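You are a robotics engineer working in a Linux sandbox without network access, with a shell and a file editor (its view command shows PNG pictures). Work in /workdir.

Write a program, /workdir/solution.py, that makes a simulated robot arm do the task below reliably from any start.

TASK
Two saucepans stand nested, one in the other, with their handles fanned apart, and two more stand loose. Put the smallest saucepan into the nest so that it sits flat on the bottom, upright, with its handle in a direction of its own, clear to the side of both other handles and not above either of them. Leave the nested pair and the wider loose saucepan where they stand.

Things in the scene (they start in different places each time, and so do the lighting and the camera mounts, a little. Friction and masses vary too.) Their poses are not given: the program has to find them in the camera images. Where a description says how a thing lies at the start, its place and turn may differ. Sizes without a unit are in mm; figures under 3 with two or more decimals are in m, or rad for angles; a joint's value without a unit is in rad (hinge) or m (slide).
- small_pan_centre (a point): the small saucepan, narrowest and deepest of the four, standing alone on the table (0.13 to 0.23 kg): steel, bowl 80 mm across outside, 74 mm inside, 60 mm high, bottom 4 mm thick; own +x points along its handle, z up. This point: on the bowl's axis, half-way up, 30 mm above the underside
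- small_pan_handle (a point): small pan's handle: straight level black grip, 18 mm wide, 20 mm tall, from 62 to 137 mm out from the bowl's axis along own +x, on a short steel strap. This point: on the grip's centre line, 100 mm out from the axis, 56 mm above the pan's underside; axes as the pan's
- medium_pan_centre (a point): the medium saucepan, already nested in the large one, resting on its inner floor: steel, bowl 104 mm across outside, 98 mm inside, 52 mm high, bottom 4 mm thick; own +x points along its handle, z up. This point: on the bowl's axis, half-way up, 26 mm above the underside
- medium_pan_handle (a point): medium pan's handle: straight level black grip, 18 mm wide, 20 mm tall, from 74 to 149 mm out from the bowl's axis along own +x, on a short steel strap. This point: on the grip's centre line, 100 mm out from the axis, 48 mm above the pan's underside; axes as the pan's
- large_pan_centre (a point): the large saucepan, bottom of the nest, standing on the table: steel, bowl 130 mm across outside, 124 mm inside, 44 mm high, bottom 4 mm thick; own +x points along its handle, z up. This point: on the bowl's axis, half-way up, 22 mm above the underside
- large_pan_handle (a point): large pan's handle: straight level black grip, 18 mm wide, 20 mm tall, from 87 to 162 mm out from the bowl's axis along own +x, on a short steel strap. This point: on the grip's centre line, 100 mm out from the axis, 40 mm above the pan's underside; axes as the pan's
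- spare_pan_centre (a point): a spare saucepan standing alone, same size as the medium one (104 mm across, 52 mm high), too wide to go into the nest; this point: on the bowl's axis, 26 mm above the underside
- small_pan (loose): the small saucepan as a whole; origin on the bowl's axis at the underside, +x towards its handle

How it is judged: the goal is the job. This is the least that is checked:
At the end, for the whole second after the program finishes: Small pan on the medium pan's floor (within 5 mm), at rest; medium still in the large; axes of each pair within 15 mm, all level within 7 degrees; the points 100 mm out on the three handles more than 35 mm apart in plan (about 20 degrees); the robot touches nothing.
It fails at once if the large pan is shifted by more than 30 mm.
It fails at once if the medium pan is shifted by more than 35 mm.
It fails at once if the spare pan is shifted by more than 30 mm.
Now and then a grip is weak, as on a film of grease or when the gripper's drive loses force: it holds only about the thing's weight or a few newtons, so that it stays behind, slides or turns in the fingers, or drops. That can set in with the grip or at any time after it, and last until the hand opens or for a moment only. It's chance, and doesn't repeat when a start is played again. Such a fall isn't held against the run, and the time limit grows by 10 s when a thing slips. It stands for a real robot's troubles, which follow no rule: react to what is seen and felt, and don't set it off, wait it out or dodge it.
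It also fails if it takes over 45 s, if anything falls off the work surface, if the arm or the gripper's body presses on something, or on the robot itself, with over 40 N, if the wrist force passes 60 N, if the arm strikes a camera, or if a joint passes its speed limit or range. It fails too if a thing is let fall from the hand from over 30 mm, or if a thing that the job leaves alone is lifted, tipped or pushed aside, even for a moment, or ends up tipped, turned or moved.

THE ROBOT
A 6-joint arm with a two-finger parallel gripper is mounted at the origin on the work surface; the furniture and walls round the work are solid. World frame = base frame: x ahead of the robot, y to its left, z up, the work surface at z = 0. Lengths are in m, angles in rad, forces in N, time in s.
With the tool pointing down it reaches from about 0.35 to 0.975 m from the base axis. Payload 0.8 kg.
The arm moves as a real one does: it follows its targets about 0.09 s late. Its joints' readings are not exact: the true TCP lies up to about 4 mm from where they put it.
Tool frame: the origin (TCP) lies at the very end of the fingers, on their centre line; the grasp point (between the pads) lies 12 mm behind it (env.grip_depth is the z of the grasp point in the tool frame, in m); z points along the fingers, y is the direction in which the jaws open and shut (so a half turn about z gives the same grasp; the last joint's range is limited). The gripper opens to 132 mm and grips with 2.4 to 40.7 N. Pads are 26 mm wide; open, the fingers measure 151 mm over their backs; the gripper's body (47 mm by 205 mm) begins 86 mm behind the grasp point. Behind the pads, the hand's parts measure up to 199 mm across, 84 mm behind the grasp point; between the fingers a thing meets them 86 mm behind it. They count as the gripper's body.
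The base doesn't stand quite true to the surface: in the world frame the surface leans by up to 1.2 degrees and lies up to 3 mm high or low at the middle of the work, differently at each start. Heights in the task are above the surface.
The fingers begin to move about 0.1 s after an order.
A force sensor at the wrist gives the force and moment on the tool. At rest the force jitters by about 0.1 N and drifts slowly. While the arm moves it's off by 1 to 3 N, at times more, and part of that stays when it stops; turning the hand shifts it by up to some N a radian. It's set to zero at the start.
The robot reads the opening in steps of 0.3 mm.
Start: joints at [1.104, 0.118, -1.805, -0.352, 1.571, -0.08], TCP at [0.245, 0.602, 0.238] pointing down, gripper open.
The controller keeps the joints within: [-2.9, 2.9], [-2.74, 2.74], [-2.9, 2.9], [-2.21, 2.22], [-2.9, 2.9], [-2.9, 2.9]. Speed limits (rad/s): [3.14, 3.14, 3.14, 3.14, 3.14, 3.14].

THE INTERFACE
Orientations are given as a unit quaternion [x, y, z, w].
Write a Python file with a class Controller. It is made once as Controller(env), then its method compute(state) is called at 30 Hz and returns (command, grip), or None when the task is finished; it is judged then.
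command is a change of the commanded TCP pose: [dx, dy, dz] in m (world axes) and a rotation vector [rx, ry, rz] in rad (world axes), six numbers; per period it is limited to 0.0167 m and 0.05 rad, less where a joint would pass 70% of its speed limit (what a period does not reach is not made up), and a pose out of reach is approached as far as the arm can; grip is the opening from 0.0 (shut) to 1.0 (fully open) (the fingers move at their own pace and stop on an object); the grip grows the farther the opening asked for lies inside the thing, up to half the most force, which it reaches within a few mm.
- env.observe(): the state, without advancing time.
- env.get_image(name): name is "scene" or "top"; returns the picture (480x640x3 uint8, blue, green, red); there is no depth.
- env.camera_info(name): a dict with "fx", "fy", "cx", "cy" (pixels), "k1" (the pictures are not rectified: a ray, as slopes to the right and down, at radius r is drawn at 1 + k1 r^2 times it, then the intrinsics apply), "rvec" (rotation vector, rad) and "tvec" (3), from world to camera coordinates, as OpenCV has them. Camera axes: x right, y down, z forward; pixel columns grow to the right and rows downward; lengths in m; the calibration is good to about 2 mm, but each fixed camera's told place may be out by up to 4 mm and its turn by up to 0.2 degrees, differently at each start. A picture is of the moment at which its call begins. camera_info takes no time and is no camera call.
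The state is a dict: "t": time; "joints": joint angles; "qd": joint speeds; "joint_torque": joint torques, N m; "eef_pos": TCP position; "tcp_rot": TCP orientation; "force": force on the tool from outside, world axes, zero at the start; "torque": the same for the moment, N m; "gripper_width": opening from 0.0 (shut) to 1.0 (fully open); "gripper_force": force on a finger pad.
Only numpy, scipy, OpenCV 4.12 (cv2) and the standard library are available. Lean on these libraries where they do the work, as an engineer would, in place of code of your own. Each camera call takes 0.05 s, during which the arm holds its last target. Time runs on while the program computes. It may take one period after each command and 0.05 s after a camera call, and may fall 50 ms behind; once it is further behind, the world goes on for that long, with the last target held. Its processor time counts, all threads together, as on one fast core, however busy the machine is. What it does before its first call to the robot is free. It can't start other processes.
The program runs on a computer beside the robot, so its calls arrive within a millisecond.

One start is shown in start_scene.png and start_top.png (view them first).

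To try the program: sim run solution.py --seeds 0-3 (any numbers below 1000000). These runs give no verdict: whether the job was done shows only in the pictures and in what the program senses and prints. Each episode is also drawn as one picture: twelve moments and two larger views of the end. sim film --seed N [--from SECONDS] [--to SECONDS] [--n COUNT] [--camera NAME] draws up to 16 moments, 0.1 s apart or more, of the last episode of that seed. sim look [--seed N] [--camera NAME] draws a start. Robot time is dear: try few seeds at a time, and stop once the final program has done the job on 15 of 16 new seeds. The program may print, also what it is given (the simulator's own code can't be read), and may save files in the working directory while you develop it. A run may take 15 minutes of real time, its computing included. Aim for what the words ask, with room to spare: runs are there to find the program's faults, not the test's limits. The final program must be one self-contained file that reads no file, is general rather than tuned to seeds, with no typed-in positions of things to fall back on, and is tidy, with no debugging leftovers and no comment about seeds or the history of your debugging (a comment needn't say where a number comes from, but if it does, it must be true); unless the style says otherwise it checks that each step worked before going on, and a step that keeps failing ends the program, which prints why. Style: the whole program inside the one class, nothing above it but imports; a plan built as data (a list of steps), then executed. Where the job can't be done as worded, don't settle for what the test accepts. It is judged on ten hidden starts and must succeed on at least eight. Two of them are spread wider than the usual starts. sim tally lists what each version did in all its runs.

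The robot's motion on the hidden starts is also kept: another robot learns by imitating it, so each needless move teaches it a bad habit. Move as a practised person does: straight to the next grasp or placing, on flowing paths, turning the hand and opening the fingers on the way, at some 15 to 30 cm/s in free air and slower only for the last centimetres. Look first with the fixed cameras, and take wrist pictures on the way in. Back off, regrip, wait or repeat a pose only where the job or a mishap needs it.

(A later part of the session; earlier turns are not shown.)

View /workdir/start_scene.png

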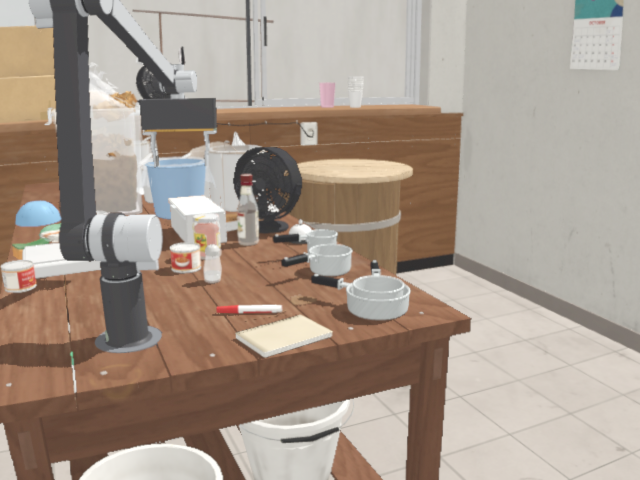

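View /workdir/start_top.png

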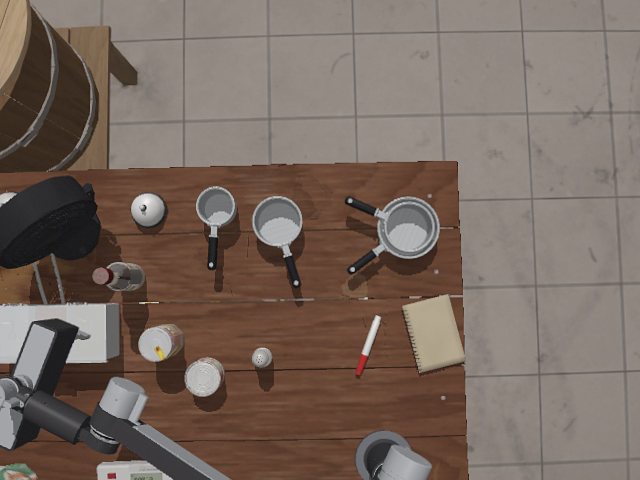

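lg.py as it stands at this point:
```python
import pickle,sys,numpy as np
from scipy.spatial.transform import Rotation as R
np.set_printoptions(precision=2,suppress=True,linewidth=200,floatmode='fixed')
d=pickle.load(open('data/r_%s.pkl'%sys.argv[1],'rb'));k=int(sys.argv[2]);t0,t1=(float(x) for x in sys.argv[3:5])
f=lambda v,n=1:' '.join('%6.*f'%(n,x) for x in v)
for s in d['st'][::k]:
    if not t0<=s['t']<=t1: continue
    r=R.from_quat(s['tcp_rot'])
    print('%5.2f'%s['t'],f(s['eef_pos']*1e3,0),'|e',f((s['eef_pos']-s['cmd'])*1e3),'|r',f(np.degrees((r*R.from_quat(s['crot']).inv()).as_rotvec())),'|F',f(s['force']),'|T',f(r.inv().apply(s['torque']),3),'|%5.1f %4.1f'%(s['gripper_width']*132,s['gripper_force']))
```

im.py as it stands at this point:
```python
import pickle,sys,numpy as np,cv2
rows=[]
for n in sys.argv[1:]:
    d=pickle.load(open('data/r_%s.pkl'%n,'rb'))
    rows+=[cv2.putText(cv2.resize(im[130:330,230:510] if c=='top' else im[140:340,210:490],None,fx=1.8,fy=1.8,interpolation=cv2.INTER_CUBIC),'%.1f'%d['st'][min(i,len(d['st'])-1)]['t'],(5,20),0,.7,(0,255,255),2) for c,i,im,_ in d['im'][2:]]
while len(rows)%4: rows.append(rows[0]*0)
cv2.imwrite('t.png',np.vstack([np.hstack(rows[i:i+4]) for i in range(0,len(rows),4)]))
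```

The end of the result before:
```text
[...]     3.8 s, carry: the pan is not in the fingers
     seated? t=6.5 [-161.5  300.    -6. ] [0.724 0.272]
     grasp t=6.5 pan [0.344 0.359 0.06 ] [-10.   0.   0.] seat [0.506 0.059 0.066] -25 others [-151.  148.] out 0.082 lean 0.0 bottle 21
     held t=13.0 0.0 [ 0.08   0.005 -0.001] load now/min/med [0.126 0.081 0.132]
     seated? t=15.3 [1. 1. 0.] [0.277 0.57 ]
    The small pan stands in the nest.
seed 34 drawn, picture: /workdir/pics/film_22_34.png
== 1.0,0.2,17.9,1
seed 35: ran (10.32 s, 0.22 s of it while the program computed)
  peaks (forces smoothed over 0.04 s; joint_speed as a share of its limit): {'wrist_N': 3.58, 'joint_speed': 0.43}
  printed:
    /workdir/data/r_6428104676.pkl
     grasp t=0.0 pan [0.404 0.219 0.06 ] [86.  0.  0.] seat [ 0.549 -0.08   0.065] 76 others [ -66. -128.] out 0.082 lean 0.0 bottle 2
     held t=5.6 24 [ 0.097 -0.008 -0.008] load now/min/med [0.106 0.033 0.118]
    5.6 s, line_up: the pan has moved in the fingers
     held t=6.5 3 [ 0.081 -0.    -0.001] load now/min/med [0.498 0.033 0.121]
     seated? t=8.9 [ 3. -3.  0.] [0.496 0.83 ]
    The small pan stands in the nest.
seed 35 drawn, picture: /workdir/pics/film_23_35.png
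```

```bash
cd /workdir; python3 lg.py 6344798456 3 2.8 11.4; echo; python3 lg.py 6396071559 2 2.5 4.2; echo; python3 lg.py 6428104676 3 3.8 7.2;  sed -i 's/im\[130:330,230:510\]/im[130:330,140:500]/; s/im\[140:340,210:490\]/im[140:340,130:490]/; s/fx=1.8,fy=1.8/fx=1.4,fy=1.4/' im.py; python3 im.py 6344798456 6396071559 6428104676
```

View /workdir/t.png

```text
 2.88    547    408     46 |e    4.1   -1.8    3.7 |r    0.1   -0.2   -0.3 |F   -0.7    0.4   -0.6 |T -0.013 -0.030  0.005 | 46.0  0.0
 2.98    547    408     45 |e    3.8   -1.6    2.9 |r    0.1   -0.3   -0.2 |F   -0.5    0.5    0.1 |T -0.006 -0.006  0.002 | 46.0  0.0
 3.08    546    408     44 |e    2.8   -1.6    2.1 |r   -0.1   -0.2   -0.2 |F   -0.6    0.5    0.4 |T -0.006 -0.005 -0.001 | 33.3  0.0
 3.18    546    408     44 |e    2.3   -2.1    1.4 |r   -0.3   -0.3   -0.3 |F   -2.3   -0.2    0.5 |T -0.166 -0.042  0.009 | 18.5 20.0
 3.28    545    409     44 |e    1.4   -0.3   -0.5 |r   -0.0   -0.2    0.2 |F   -0.8    0.5   -0.6 |T  0.003  0.076  0.008 | 18.0 20.0
 3.38    545    410     44 |e    1.2   -0.1   -7.5 |r   -0.0   -0.1    0.2 |F   -0.2    0.7    0.6 |T  0.019  0.100  0.006 | 18.0 20.0
 3.48    541    408     44 |e   -2.3   -1.9  -20.3 |r   -0.3    0.6   -0.5 |F   -1.3   -0.5   -1.4 |T  0.069  0.086  0.033 | 18.0 20.0
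 3.58    537    408     52 |e   -6.7   -1.8  -30.9 |r   -0.2    1.2   -0.1 |F   -2.0    0.8   -2.1 |T -0.013 -0.029  0.003 | 18.0 20.0
 3.68    535    408     70 |e   -8.0   -1.5  -36.1 |r   -0.1    1.3   -0.0 |F   -2.2    1.9   -1.9 |T -0.017 -0.015  0.001 | 18.0 20.0
 3.78    536    408     92 |e   -7.7   -1.3  -34.1 |r   -0.1    1.2    0.0 |F   -2.2   -0.0   -0.8 |T -0.011 -0.009  0.005 | 18.0 20.0
 3.88    537    409    114 |e   -6.3   -0.4  -21.1 |r    0.0    1.0    0.0 |F    0.9    0.3   -0.6 |T  0.001 -0.002 -0.003 | 18.0 20.0
 3.98    539    409    128 |e   -4.3   -0.4   -8.0 |r   -0.1    0.6    0.0 |F   -1.3    1.6   -0.5 |T  0.042  0.065 -0.001 | 18.0 20.0
 4.08    541    407    130 |e   -2.3   -2.9   -5.5 |r   -0.6    0.3   -0.0 |F    0.1   -0.2   -1.8 |T -0.032  0.134 -0.000 | 18.0 20.0
 4.18    539    409    130 |e   -4.1   -0.9   -5.7 |r   -0.3    0.6    0.1 |F   -1.1    0.7   -1.5 |T -0.012 -0.041 -0.006 | 18.0 20.0
 4.78    543    409    136 |e   -0.1   -0.2   -0.9 |r   -0.1    0.1    0.0 |F   -0.6    0.3   -1.9 |T  0.000 -0.018  0.000 | 18.0 20.0
 4.88    543    409    136 |e   -0.1   -0.3   -5.2 |r   -0.0    0.0    0.0 |F   -0.6    0.3   -1.8 |T -0.012 -0.038 -0.000 | 18.0 20.0
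 4.98    543    409    140 |e   -0.1   -0.5  -12.1 |r   -0.1    0.1   -0.0 |F   -0.8    0.3   -3.2 |T -0.004 -0.023 -0.002 | 18.0 20.0
 5.08    543    409    150 |e   -0.4   -0.6  -18.3 |r   -0.1    0.1   -0.0 |F   -0.7   -0.0   -2.2 |T -0.004 -0.032  0.010 | 18.0 20.0
 5.18    544    410    167 |e    0.3   -0.2  -17.3 |r   -0.0   -0.0   -0.0 |F   -0.3    0.4   -2.1 |T  0.004 -0.041  0.013 | 18.0 20.0
 5.28    545    410    185 |e    3.1    0.6   -9.2 |r    0.2   -0.3    0.0 |F   -0.5    0.0   -0.8 |T  0.018 -0.008  0.003 | 18.0 20.0
 5.38    544    410    196 |e    7.9   -0.0   -1.9 |r    0.2   -0.4   -0.0 |F   -0.1    0.3   -1.7 |T  0.014  0.007  0.009 | 18.0 20.0
 5.48    541    408    201 |e   15.3   -2.6    1.7 |r   -0.2   -0.4   -0.2 |F   -1.5    0.8   -2.2 |T -0.039 -0.047  0.001 | 18.0 20.0
 5.58    534    409    207 |e   25.2   -1.2    7.8 |r    0.2   -1.1   -0.3 |F    0.3    1.0   -1.1 |T  0.021  0.100  0.009 | 18.0 20.0
 5.68    515    410    204 |e   24.5   -0.7    5.1 |r    0.1   -0.6   -0.2 |F   -0.4   -1.3   -2.0 |T -0.017 -0.037 -0.008 | 18.0 20.0
 5.78    495    411    201 |e   19.5   -0.2    4.7 |r    0.1   -0.3   -0.1 |F   -1.0   -0.3   -0.6 |T -0.040 -0.061  0.013 | 18.0 20.0
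 5.88    478    414    201 |e   14.6    2.2   11.7 |r    0.4   -0.2    0.1 |F   -0.1    0.1   -0.4 |T  0.000 -0.039  0.013 | 18.0 20.0
 5.98    464    416    195 |e    8.9    4.3   17.9 |r    0.4   -0.1    0.3 |F    0.7    1.7   -0.2 |T -0.019 -0.042 -0.009 | 18.0 20.0
 6.08    451    418    181 |e    1.3    6.4   21.2 |r    0.5    0.2    0.6 |F   -0.3    0.5   -1.5 |T  0.069 -0.038  0.011 | 18.0 20.0
 6.18    449    415    168 |e    0.2    3.1   21.3 |r    0.0   -0.5    0.5 |F   -0.6   -1.4   -0.5 |T -0.031 -0.032  0.004 | 18.0 20.0
 6.28    446    414    153 |e   -1.7    1.9   14.5 |r    0.0   -0.3    0.4 |F   -1.3   -0.4   -2.1 |T -0.017 -0.033 -0.003 | 18.0 20.0
 6.38    446    414    144 |e   -2.1    1.8    7.5 |r    0.0   -0.2    0.3 |F   -0.3    0.5   -2.3 |T -0.005 -0.022 -0.003 | 18.0 20.0
 6.48    447    414    140 |e   -1.0    1.6    4.4 |r   -0.1   -0.3    0.3 |F   -1.0    0.3   -1.5 |T -0.012  0.008  0.009 | 18.0 20.0
 6.58    448    414    139 |e   -0.4    1.7    5.3 |r    0.1   -0.3    0.2 |F   -1.1    0.5   -1.1 |T  0.004 -0.007 -0.000 | 18.0 20.0
 6.68    448    413    136 |e    0.3    1.3    6.8 |r    0.0   -0.3    0.1 |F   -0.9    0.5   -1.2 |T -0.009  0.021  0.006 | 18.0 20.0
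 6.78    448    413    131 |e    0.1    0.4    5.7 |r   -0.0   -0.1    0.1 |F   -0.7    0.6   -2.4 |T -0.000  0.003 -0.008 | 18.0 20.0
 6.88    448    412    126 |e    0.3   -0.3    5.0 |r   -0.0   -0.0   -0.0 |F   -0.4    0.9   -1.8 |T -0.003  0.002 -0.002 | 18.0 20.0
 6.98    451    413    125 |e    2.5    0.4    2.0 |r    0.2   -0.4   -0.1 |F   -1.4    0.3    2.9 |T -0.214 -0.160  0.001 | 18.0 20.0
 7.08    452    412    125 |e    0.1    0.0    2.6 |r    0.3   -0.3   -0.2 |F   -0.9    0.5    1.8 |T -0.065 -0.080 -0.004 | 18.0 20.0
 7.18    453    412    125 |e   -5.1    0.2    3.6 |r    0.3   -0.4   -0.2 |F   -0.3    0.3    4.8 |T -0.073 -0.070 -0.006 | 18.0 20.0
 7.28    456    412    121 |e  -10.5    0.6    1.3 |r    0.2    0.1    0.0 |F   -1.2    0.6    4.0 |T -0.057 -0.077  0.010 | 18.0 20.0
 7.38    463    412    119 |e  -11.2    1.0    1.1 |r   -0.0    0.1    0.2 |F   -1.7   -0.3    3.8 |T -0.061 -0.031  0.002 | 18.0 20.0
 7.48    471    411    117 |e  -10.5    0.7    1.4 |r   -0.0    0.2    0.1 |F   -0.8    0.3    3.4 |T  0.035  0.016  0.011 | 18.0 20.0
 7.58    480    410    115 |e   -9.5    0.1    1.7 |r    0.2    0.4   -0.1 |F    0.8    0.0    0.9 |T  0.060  0.039  0.006 | 18.0 20.0
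 7.68    489    408    113 |e   -8.1   -1.1    2.1 |r    0.4    0.6   -0.7 |F    0.0   -0.2    1.9 |T  0.171  0.001  0.007 | 18.0 20.0
 7.78    497    408    111 |e   -7.7   -1.1    2.8 |r    0.2    0.4   -0.5 |F    1.0    0.1    2.0 |T  0.148  0.024  0.026 | 18.0 20.0
 7.88    504    408    108 |e   -7.7   -0.6    3.6 |r    0.0    0.2   -0.2 |F    0.6    0.4    1.8 |T  0.112  0.066  0.014 | 18.0 20.0
 7.98    511    408    105 |e   -7.0   -0.7    4.5 |r    0.0    0.2   -0.2 |F    1.4    1.3    0.8 |T  0.122  0.097  0.021 | 18.0 20.0
 8.08    518    407    101 |e   -6.7   -0.6    5.2 |r   -0.1    0.1   -0.1 |F   -0.4    1.4    1.6 |T  0.081  0.112  0.011 | 18.0 20.0
 8.18    524    406     95 |e   -7.5   -1.6    4.0 |r   -0.3    0.2   -0.1 |F    0.1    0.3    0.3 |T  0.039  0.065  0.007 | 18.0 20.0
 8.28    530    405     90 |e   -7.6   -2.0    3.8 |r   -0.5    0.2   -0.0 |F   -0.4    0.1   -0.7 |T  0.009  0.008  0.005 | 18.0 20.0
 8.38    536    405     85 |e   -7.1   -2.0    4.4 |r   -0.5    0.1    0.0 |F   -0.8    0.3    0.0 |T -0.020 -0.024 -0.009 | 18.0 20.0
 8.48    542    406     80 |e   -6.7   -1.3    5.2 |r   -0.4    0.1    0.7 |F   -1.7    1.8    0.3 |T -0.040 -0.062 -0.043 | 18.0 20.0
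 8.58    548    405     74 |e   -6.0   -1.1    6.1 |r   -0.3    0.1    0.4 |F   -0.3    0.4   -0.3 |T -0.085 -0.061 -0.036 | 18.0 20.0
 8.68    553    406     69 |e   -5.1   -0.5    7.1 |r   -0.2    0.0    0.3 |F   -0.8   -0.5   -0.8 |T -0.077 -0.059 -0.027 | 18.0 20.0
 8.78    558    406     62 |e   -4.4   -0.3    7.8 |r   -0.1   -0.0    0.2 |F   -0.1   -0.9    1.0 |T -0.088 -0.040 -0.029 | 18.0 20.0
 8.88    562    406     56 |e   -3.9   -0.2    8.2 |r   -0.1   -0.0    0.1 |F   -0.1   -0.7    0.1 |T -0.091 -0.020 -0.031 | 18.0 20.0
 8.98    566    406     49 |e   -2.9   -0.1    6.8 |r   -0.1   -0.0    0.1 |F   -0.2   -0.2    0.3 |T -0.074 -0.006 -0.032 | 18.0 20.0
 9.08    569    405     44 |e   -0.7   -0.3    3.2 |r   -0.0   -0.1    0.0 |F   -0.3    0.3    1.4 |T -0.087 -0.015 -0.022 | 18.0 20.0
 9.18    571    406     42 |e    1.0   -0.0    1.9 |r   -0.0   -0.2    0.0 |F   -0.5   -0.5    1.1 |T -0.153 -0.067 -0.024 | 18.0 20.0
 9.28    571    406     42 |e    1.3   -0.0    1.6 |r   -0.0   -0.2    0.0 |F   -0.7   -0.5    1.5 |T -0.177 -0.080 -0.027 | 18.0  2.2
 9.38    569    408     41 |e   -0.9    2.2    0.7 |r    0.5    0.3   -0.2 |F   -1.2    0.0   -0.2 |T -0.010 -0.027  0.008 | 30.7  0.0
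 9.48    570    408     41 |e   -0.4    2.2    1.1 |r    0.4    0.2   -0.1 |F   -0.5   -0.1    0.0 |T  0.002 -0.015 -0.001 | 43.9  0.0
 9.58    570    406     41 |e    0.4    0.1    0.5 |r    0.1   -0.0   -0.1 |F   -0.8   -0.1   -0.8 |T -0.017 -0.010  0.004 | 45.7  0.0
 9.78    571    406     41 |e    1.3   -2.2   -0.9 |r   -0.1   -0.1   -0.0 |F   -0.7    0.2   -0.0 |T -0.010 -0.008  0.006 | 46.0  0.0
 9.88    571    405     41 |e    2.2   -4.3   -1.9 |r   -0.2   -0.1   -0.1 |F   -0.8    0.6    0.3 |T -0.032  0.000 -0.001 | 46.0  0.0
 9.98    570    407     41 |e    1.2   -2.9   -1.9 |r   -0.2    0.0   -0.1 |F   -0.1    0.3   -0.4 |T -0.012 -0.004 -0.003 | 46.0  0.0
10.08    569    409     42 |e    0.4   -1.1   -1.5 |r    0.0    0.1   -0.1 |F   -0.6    0.6    0.5 |T -0.000 -0.018 -0.002 | 46.0  0.0
10.18    569    409     42 |e    0.2   -1.0   -1.5 |r   -0.0    0.2   -0.1 |F   -0.5    0.5    0.1 |T -0.006 -0.014 -0.003 | 33.3  0.0
10.28    569    408     42 |e    0.6   -1.8   -1.5 |r   -0.3    0.0    0.1 |F   -0.6   -0.4    0.0 |T -0.097  0.002  0.007 | 18.0 20.1
10.38    569    408     42 |e    0.4   -1.4   -3.6 |r   -0.2    0.0    0.0 |F   -0.4    0.1   -0.3 |T  0.017  0.070  0.008 | 18.0 20.1
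10.48    568    408     42 |e   -0.2   -1.8  -10.3 |r   -0.3    0.2   -0.2 |F    0.2   -0.7   -0.2 |T -0.024  0.030  0.007 | 18.0  9.0
10.58    567    408     47 |e   -2.0   -1.6  -18.5 |r   -0.3    0.5   -0.2 |F    0.1   -0.1   -2.3 |T  0.004 -0.021 -0.011 | 18.0  5.1
10.68    567    409     61 |e   -1.4   -0.9  -23.7 |r   -0.2    0.3    0.2 |F    0.5   -1.0   -1.3 |T -0.011 -0.015 -0.010 | 18.0  5.1
10.78    568    410     81 |e   -0.6    0.3  -20.4 |r    0.0    0.2    0.1 |F    0.3   -0.4    0.9 |T -0.006 -0.024 -0.007 |  6.3  0.0
10.88    571    412    102 |e    2.1    2.2   -0.9 |r    0.4   -0.4    0.2 |F    1.4   -1.1    2.5 |T  0.004  0.002  0.003 |  0.8  0.0
10.98    571    412    107 |e    2.3    2.1    4.4 |r    0.3   -0.4    0.1 |F   -0.6    1.1    1.0 |T  0.010  0.004  0.005 |  0.5  0.0
11.08    569    410    104 |e   -0.1    0.3    1.2 |r   -0.0    0.1    0.1 |F   -0.0    0.2   -0.7 |T -0.048 -0.060 -0.004 |  0.5  0.0
11.18    571    411    107 |e    2.2    1.4    4.2 |r    0.2   -0.3    0.1 |F    0.3   -0.0    1.1 |T  0.012  0.034  0.011 |  0.5  0.0
11.28    569    410    104 |e    0.2    0.1    1.2 |r   -0.1    0.0    0.1 |F   -1.1   -0.1   -1.0 |T -0.033 -0.035 -0.009 |  0.5  0.0
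11.38    571    411    107 |e    2.3    1.4    4.2 |r    0.2   -0.3    0.0 |F   -0.6    0.6    1.0 |T  0.027  0.036 -0.007 | 13.2  0.0

 2.52    432    356     82 |e    2.4   -2.2   23.7 |r    0.2   -0.2   -0.7 |F    0.7   -0.2    0.6 |T -0.007 -0.048  0.003 | 46.0  0.0
 2.58    432    356     70 |e    2.6   -2.4   19.1 |r    0.0   -0.3   -0.6 |F    0.5   -1.7    0.6 |T -0.053 -0.015 -0.003 | 46.0  0.0
 2.65    432    356     61 |e    2.4   -1.9   14.5 |r    0.1   -0.2   -0.6 |F    0.4   -0.4   -1.8 |T -0.038 -0.026  0.003 | 46.0  0.0
 2.72    433    356     55 |e    2.7   -1.8   10.1 |r    0.1   -0.3   -0.6 |F   -0.1    0.5   -0.9 |T -0.031 -0.029 -0.001 | 46.0  0.0
 2.78    433    356     51 |e    2.8   -1.8    6.4 |r    0.1   -0.3   -0.5 |F   -0.2   -0.2   -0.7 |T -0.048 -0.017 -0.006 | 46.0  0.0
 2.85    433    356     49 |e    2.7   -1.8    4.1 |r    0.1   -0.2   -0.4 |F    0.2    0.1   -0.5 |T -0.041 -0.025 -0.001 | 46.0  0.0
 2.92    433    356     48 |e    2.7   -1.7    3.1 |r    0.1   -0.2   -0.4 |F   -0.1   -0.1   -0.4 |T -0.049 -0.019  0.006 | 46.0  0.0
 2.98    433    356     47 |e    2.8   -1.7    2.6 |r    0.1   -0.2   -0.4 |F    0.1   -0.2   -0.4 |T -0.043 -0.015 -0.003 | 43.6  0.0
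 3.05    432    357     46 |e    2.3   -1.4    1.9 |r    0.0   -0.2   -0.3 |F   -0.5    0.1   -0.4 |T -0.037 -0.016 -0.009 | 33.3  0.0
 3.12    432    357     46 |e    1.7   -0.6    1.7 |r    0.1   -0.1   -0.2 |F   -0.4   -0.0   -0.3 |T -0.008 -0.006  0.007 | 20.4  0.1
 3.18    431    358     46 |e    1.0    0.3    1.1 |r    0.1   -0.0    0.7 |F   -0.6   -0.5    1.7 |T -0.190 -0.276 -0.088 | 18.0 20.0
 3.25    431    359     46 |e    1.0    0.8   -0.3 |r    0.0   -0.2    0.8 |F    0.1   -0.5    0.5 |T -0.092 -0.085 -0.071 | 18.0 20.0
 3.32    431    359     46 |e    0.7    0.6   -4.5 |r   -0.0   -0.2    0.4 |F    0.0   -0.1   -0.4 |T  0.003  0.038  0.009 | 18.0 20.0
 3.38    429    358     46 |e   -0.7    0.2  -11.5 |r   -0.1    0.2   -0.0 |F    1.3    0.2   -0.8 |T  0.060  0.086  0.005 | 18.0 20.0
 3.45    426    357     47 |e   -3.5   -1.2  -19.4 |r   -0.2    0.7   -0.2 |F    0.6   -0.5   -1.4 |T  0.080 -0.024  0.054 | 18.0 20.0
 3.52    425    356     53 |e   -4.9   -2.4  -25.5 |r   -0.4    0.8   -0.2 |F   -0.5   -0.4   -1.2 |T  0.036 -0.010  0.014 | 18.0 20.0
 3.58    424    355     62 |e   -6.3   -3.2  -31.1 |r   -0.4    1.0   -0.2 |F   -1.3   -0.8   -2.2 |T  0.039 -0.028  0.024 | 18.0 20.0
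 3.65    423    354     74 |e   -6.8   -3.7  -32.5 |r   -0.6    0.9   -0.0 |F   -1.3   -1.0   -1.3 |T -0.063 -0.031  0.004 |  7.4  0.0
 3.72    424    355     89 |e   -5.7   -3.3  -23.3 |r   -0.6    0.6    0.0 |F   -0.9   -1.3    0.1 |T -0.061 -0.030 -0.006 |  1.9  0.0
 3.78    426    357    102 |e   -3.8   -1.0  -10.1 |r   -0.2    0.4    0.0 |F    2.2    1.2    0.9 |T -0.036 -0.012  0.001 |  0.5  0.0
 3.85    427    358    107 |e   -3.1   -0.4   -4.6 |r   -0.1    0.3    0.1 |F    0.4    0.2   -0.1 |T -0.024  0.003  0.004 |  0.5  0.0
 3.92    426    356    107 |e   -4.2   -1.6   -5.3 |r   -0.4    0.5    0.1 |F   -0.8    0.5   -0.8 |T -0.052 -0.024 -0.006 |  2.9  0.0
 3.98    425    356    106 |e   -4.5   -2.0   -5.7 |r   -0.4    0.6    0.1 |F   -0.1   -0.0   -1.2 |T -0.050 -0.035 -0.000 | 13.2  0.0
 4.05    426    357    108 |e   -3.4   -1.0   -4.2 |r   -0.3    0.4    0.1 |F    0.4   -0.3   -1.1 |T -0.039 -0.007 -0.002 | 25.9  0.0
 4.12    427    358    109 |e   -2.4   -0.1   -3.5 |r   -0.2    0.3    0.1 |F    0.7    0.3   -0.6 |T -0.045 -0.015  0.006 | 39.1  0.0
 4.18    428    358    111 |e   -2.0    0.1   -5.1 |r   -0.1    0.2    0.1 |F   -0.2   -0.2   -0.4 |T -0.037 -0.012  0.001 | 44.4  0.0

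 3.88    403    296    145 |e  -18.8   17.5  -21.7 |r   -0.0    1.3    0.2 |F   -0.7   -0.1   -3.5 |T  0.036  0.154  0.007 | 18.0 20.0
 3.98    410    285    156 |e  -21.7   25.9  -18.4 |r    0.1    1.2    0.6 |F   -0.9   -0.2   -3.5 |T  0.076  0.190  0.020 | 18.0 20.0
 4.08    423    266    166 |e  -21.1   30.4  -12.9 |r    0.1    0.8    1.1 |F    1.9    1.9   -2.2 |T -0.012  0.144 -0.007 | 18.0 20.0
 4.18    436    242    172 |e  -21.5   31.1  -10.8 |r   -0.1    0.8    1.5 |F   -1.8   -0.7   -0.8 |T  0.052 -0.041  0.003 | 18.0 20.0
 4.28    450    216    175 |e  -20.6   30.0   -9.4 |r    0.0    0.8    2.1 |F   -0.7    0.4   -3.3 |T -0.266  0.178 -0.185 | 18.0 20.0
 4.38    462    189    177 |e  -21.3   28.0   -8.1 |r   -1.0    0.6    2.2 |F   -1.0   -3.3   -4.3 |T -0.066 -0.155 -0.042 | 18.0 20.0
 4.48    476    168    181 |e  -20.2   31.9   -3.9 |r    0.8    0.6    1.6 |F    0.8    0.8   -2.2 |T  0.051  0.365  0.007 | 18.0 20.0
 4.58    489    139    181 |e  -20.3   27.3   -3.4 |r   -0.7    0.4    1.6 |F   -0.9   -0.6   -3.9 |T -0.044 -0.088 -0.006 | 18.0 20.0
 4.68    501    118    179 |e  -21.3   31.4   -2.7 |r    0.5    0.7    1.3 |F   -2.8    0.6   -2.9 |T  0.032  0.229  0.007 | 18.0 20.0
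 4.78    514     94    178 |e  -21.2   31.3   -0.6 |r   -0.1    0.6    1.4 |F   -1.5   -0.7   -2.4 |T -0.008 -0.020 -0.003 | 18.0 20.0
 4.88    528     73    175 |e  -20.4   33.6    2.3 |r    0.5    0.6    1.3 |F   -0.6    1.6   -1.0 |T  0.027  0.176  0.006 | 18.0 20.0
 4.98    541     47    169 |e  -17.5   26.8    5.4 |r    0.2    0.6    0.8 |F   -1.0    0.9   -2.3 |T -0.018  0.004  0.001 | 18.0 20.0
 5.08    551     23    162 |e  -13.3   15.7    7.7 |r    0.2    0.5    0.2 |F    0.4   -1.4   -3.1 |T -0.047 -0.003 -0.003 | 18.0 20.0
 5.18    558      4    152 |e   -9.7    2.8    8.3 |r   -0.9    0.6    0.0 |F    0.0   -2.2   -2.5 |T -0.065 -0.279 -0.025 | 18.0 20.0
 5.28    564      4    142 |e   -5.2    3.9    5.8 |r    0.6    0.4   -0.0 |F   -0.5    0.3   -2.7 |T  0.011  0.121  0.002 | 18.0 20.0
 5.38    567      1    137 |e   -2.3    1.9    2.1 |r    0.2    0.3    0.1 |F   -0.6   -1.6   -3.4 |T  0.016 -0.032  0.001 | 18.0 20.0
 5.48    569      1    135 |e   -0.0    1.6    1.2 |r    0.3   -0.0    0.1 |F   -0.1   -0.7   -2.4 |T  0.006  0.071 -0.011 | 18.0 20.0
 5.58    569      1    135 |e   -0.3    1.2    0.5 |r    0.3   -0.0    0.1 |F   -0.7   -0.5   -2.2 |T  0.040  0.053 -0.006 | 18.0 20.0
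 5.92    569      2    135 |e   -1.6    1.1    0.4 |r    2.7   -0.7    0.2 |F   -0.5   -0.5   -2.1 |T  0.009  0.117 -0.004 | 18.0 20.0
 6.02    570     -2    134 |e   -2.9   -5.3   -0.5 |r    6.0   -1.5   -0.4 |F   -0.2   -1.8   -1.7 |T  0.058  0.128  0.005 | 18.0 20.0
 6.12    572     -7    134 |e   -2.3  -11.2    0.5 |r    5.9   -1.8   -0.8 |F   -0.7   -1.2   -2.8 |T -0.001 -0.072 -0.006 | 18.0 20.0
 6.22    575      3    134 |e   -1.8   -3.0    0.2 |r    7.6   -1.9   -0.7 |F    0.4    1.3   -3.9 |T  0.042  0.438  0.010 | 18.0 20.0
 6.32    577     10    133 |e   -1.8    2.4    0.4 |r    4.4   -1.2   -0.4 |F    0.8   -0.3   -1.8 |T -0.018  0.384 -0.007 | 18.0 20.0
 6.42    578     14    130 |e   -0.8    5.8   -1.3 |r    1.8   -0.4   -0.5 |F   -0.4    1.7   -2.3 |T  0.030  0.509  0.010 | 18.0 20.0
 6.52    578     11    131 |e   -0.2    2.8   -1.2 |r    0.7   -0.1   -0.1 |F    0.2    0.4   -1.7 |T -0.011  0.496 -0.014 | 18.0 20.0
 6.72    579      9    132 |e    1.4    3.0    0.3 |r    0.4   -0.1   -0.0 |F   -0.2    0.2   -3.0 |T  0.010  0.475 -0.005 | 18.0 20.0
 6.82    579      9    132 |e    5.4    7.6    2.2 |r    1.4   -0.4    0.0 |F   -0.4    1.4   -2.7 |T  0.029  0.554 -0.006 | 18.0 20.0
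 6.92    579      5    133 |e    9.9    8.9    8.3 |r    1.6   -0.8    0.2 |F    0.4    0.3   -2.7 |T -0.048  0.586 -0.019 | 18.0 20.0
 7.02    574     -2    130 |e    6.4    3.9   12.6 |r    0.4   -0.4    0.3 |F   -2.0   -1.8   -1.6 |T -0.018  0.429 -0.006 | 18.0 20.0
 7.12    570     -4    121 |e    2.4    2.1   15.5 |r    0.2   -0.4   -0.4 |F   -0.8   -0.5   -1.7 |T  0.112  0.517  0.041 | 18.0 20.0
```

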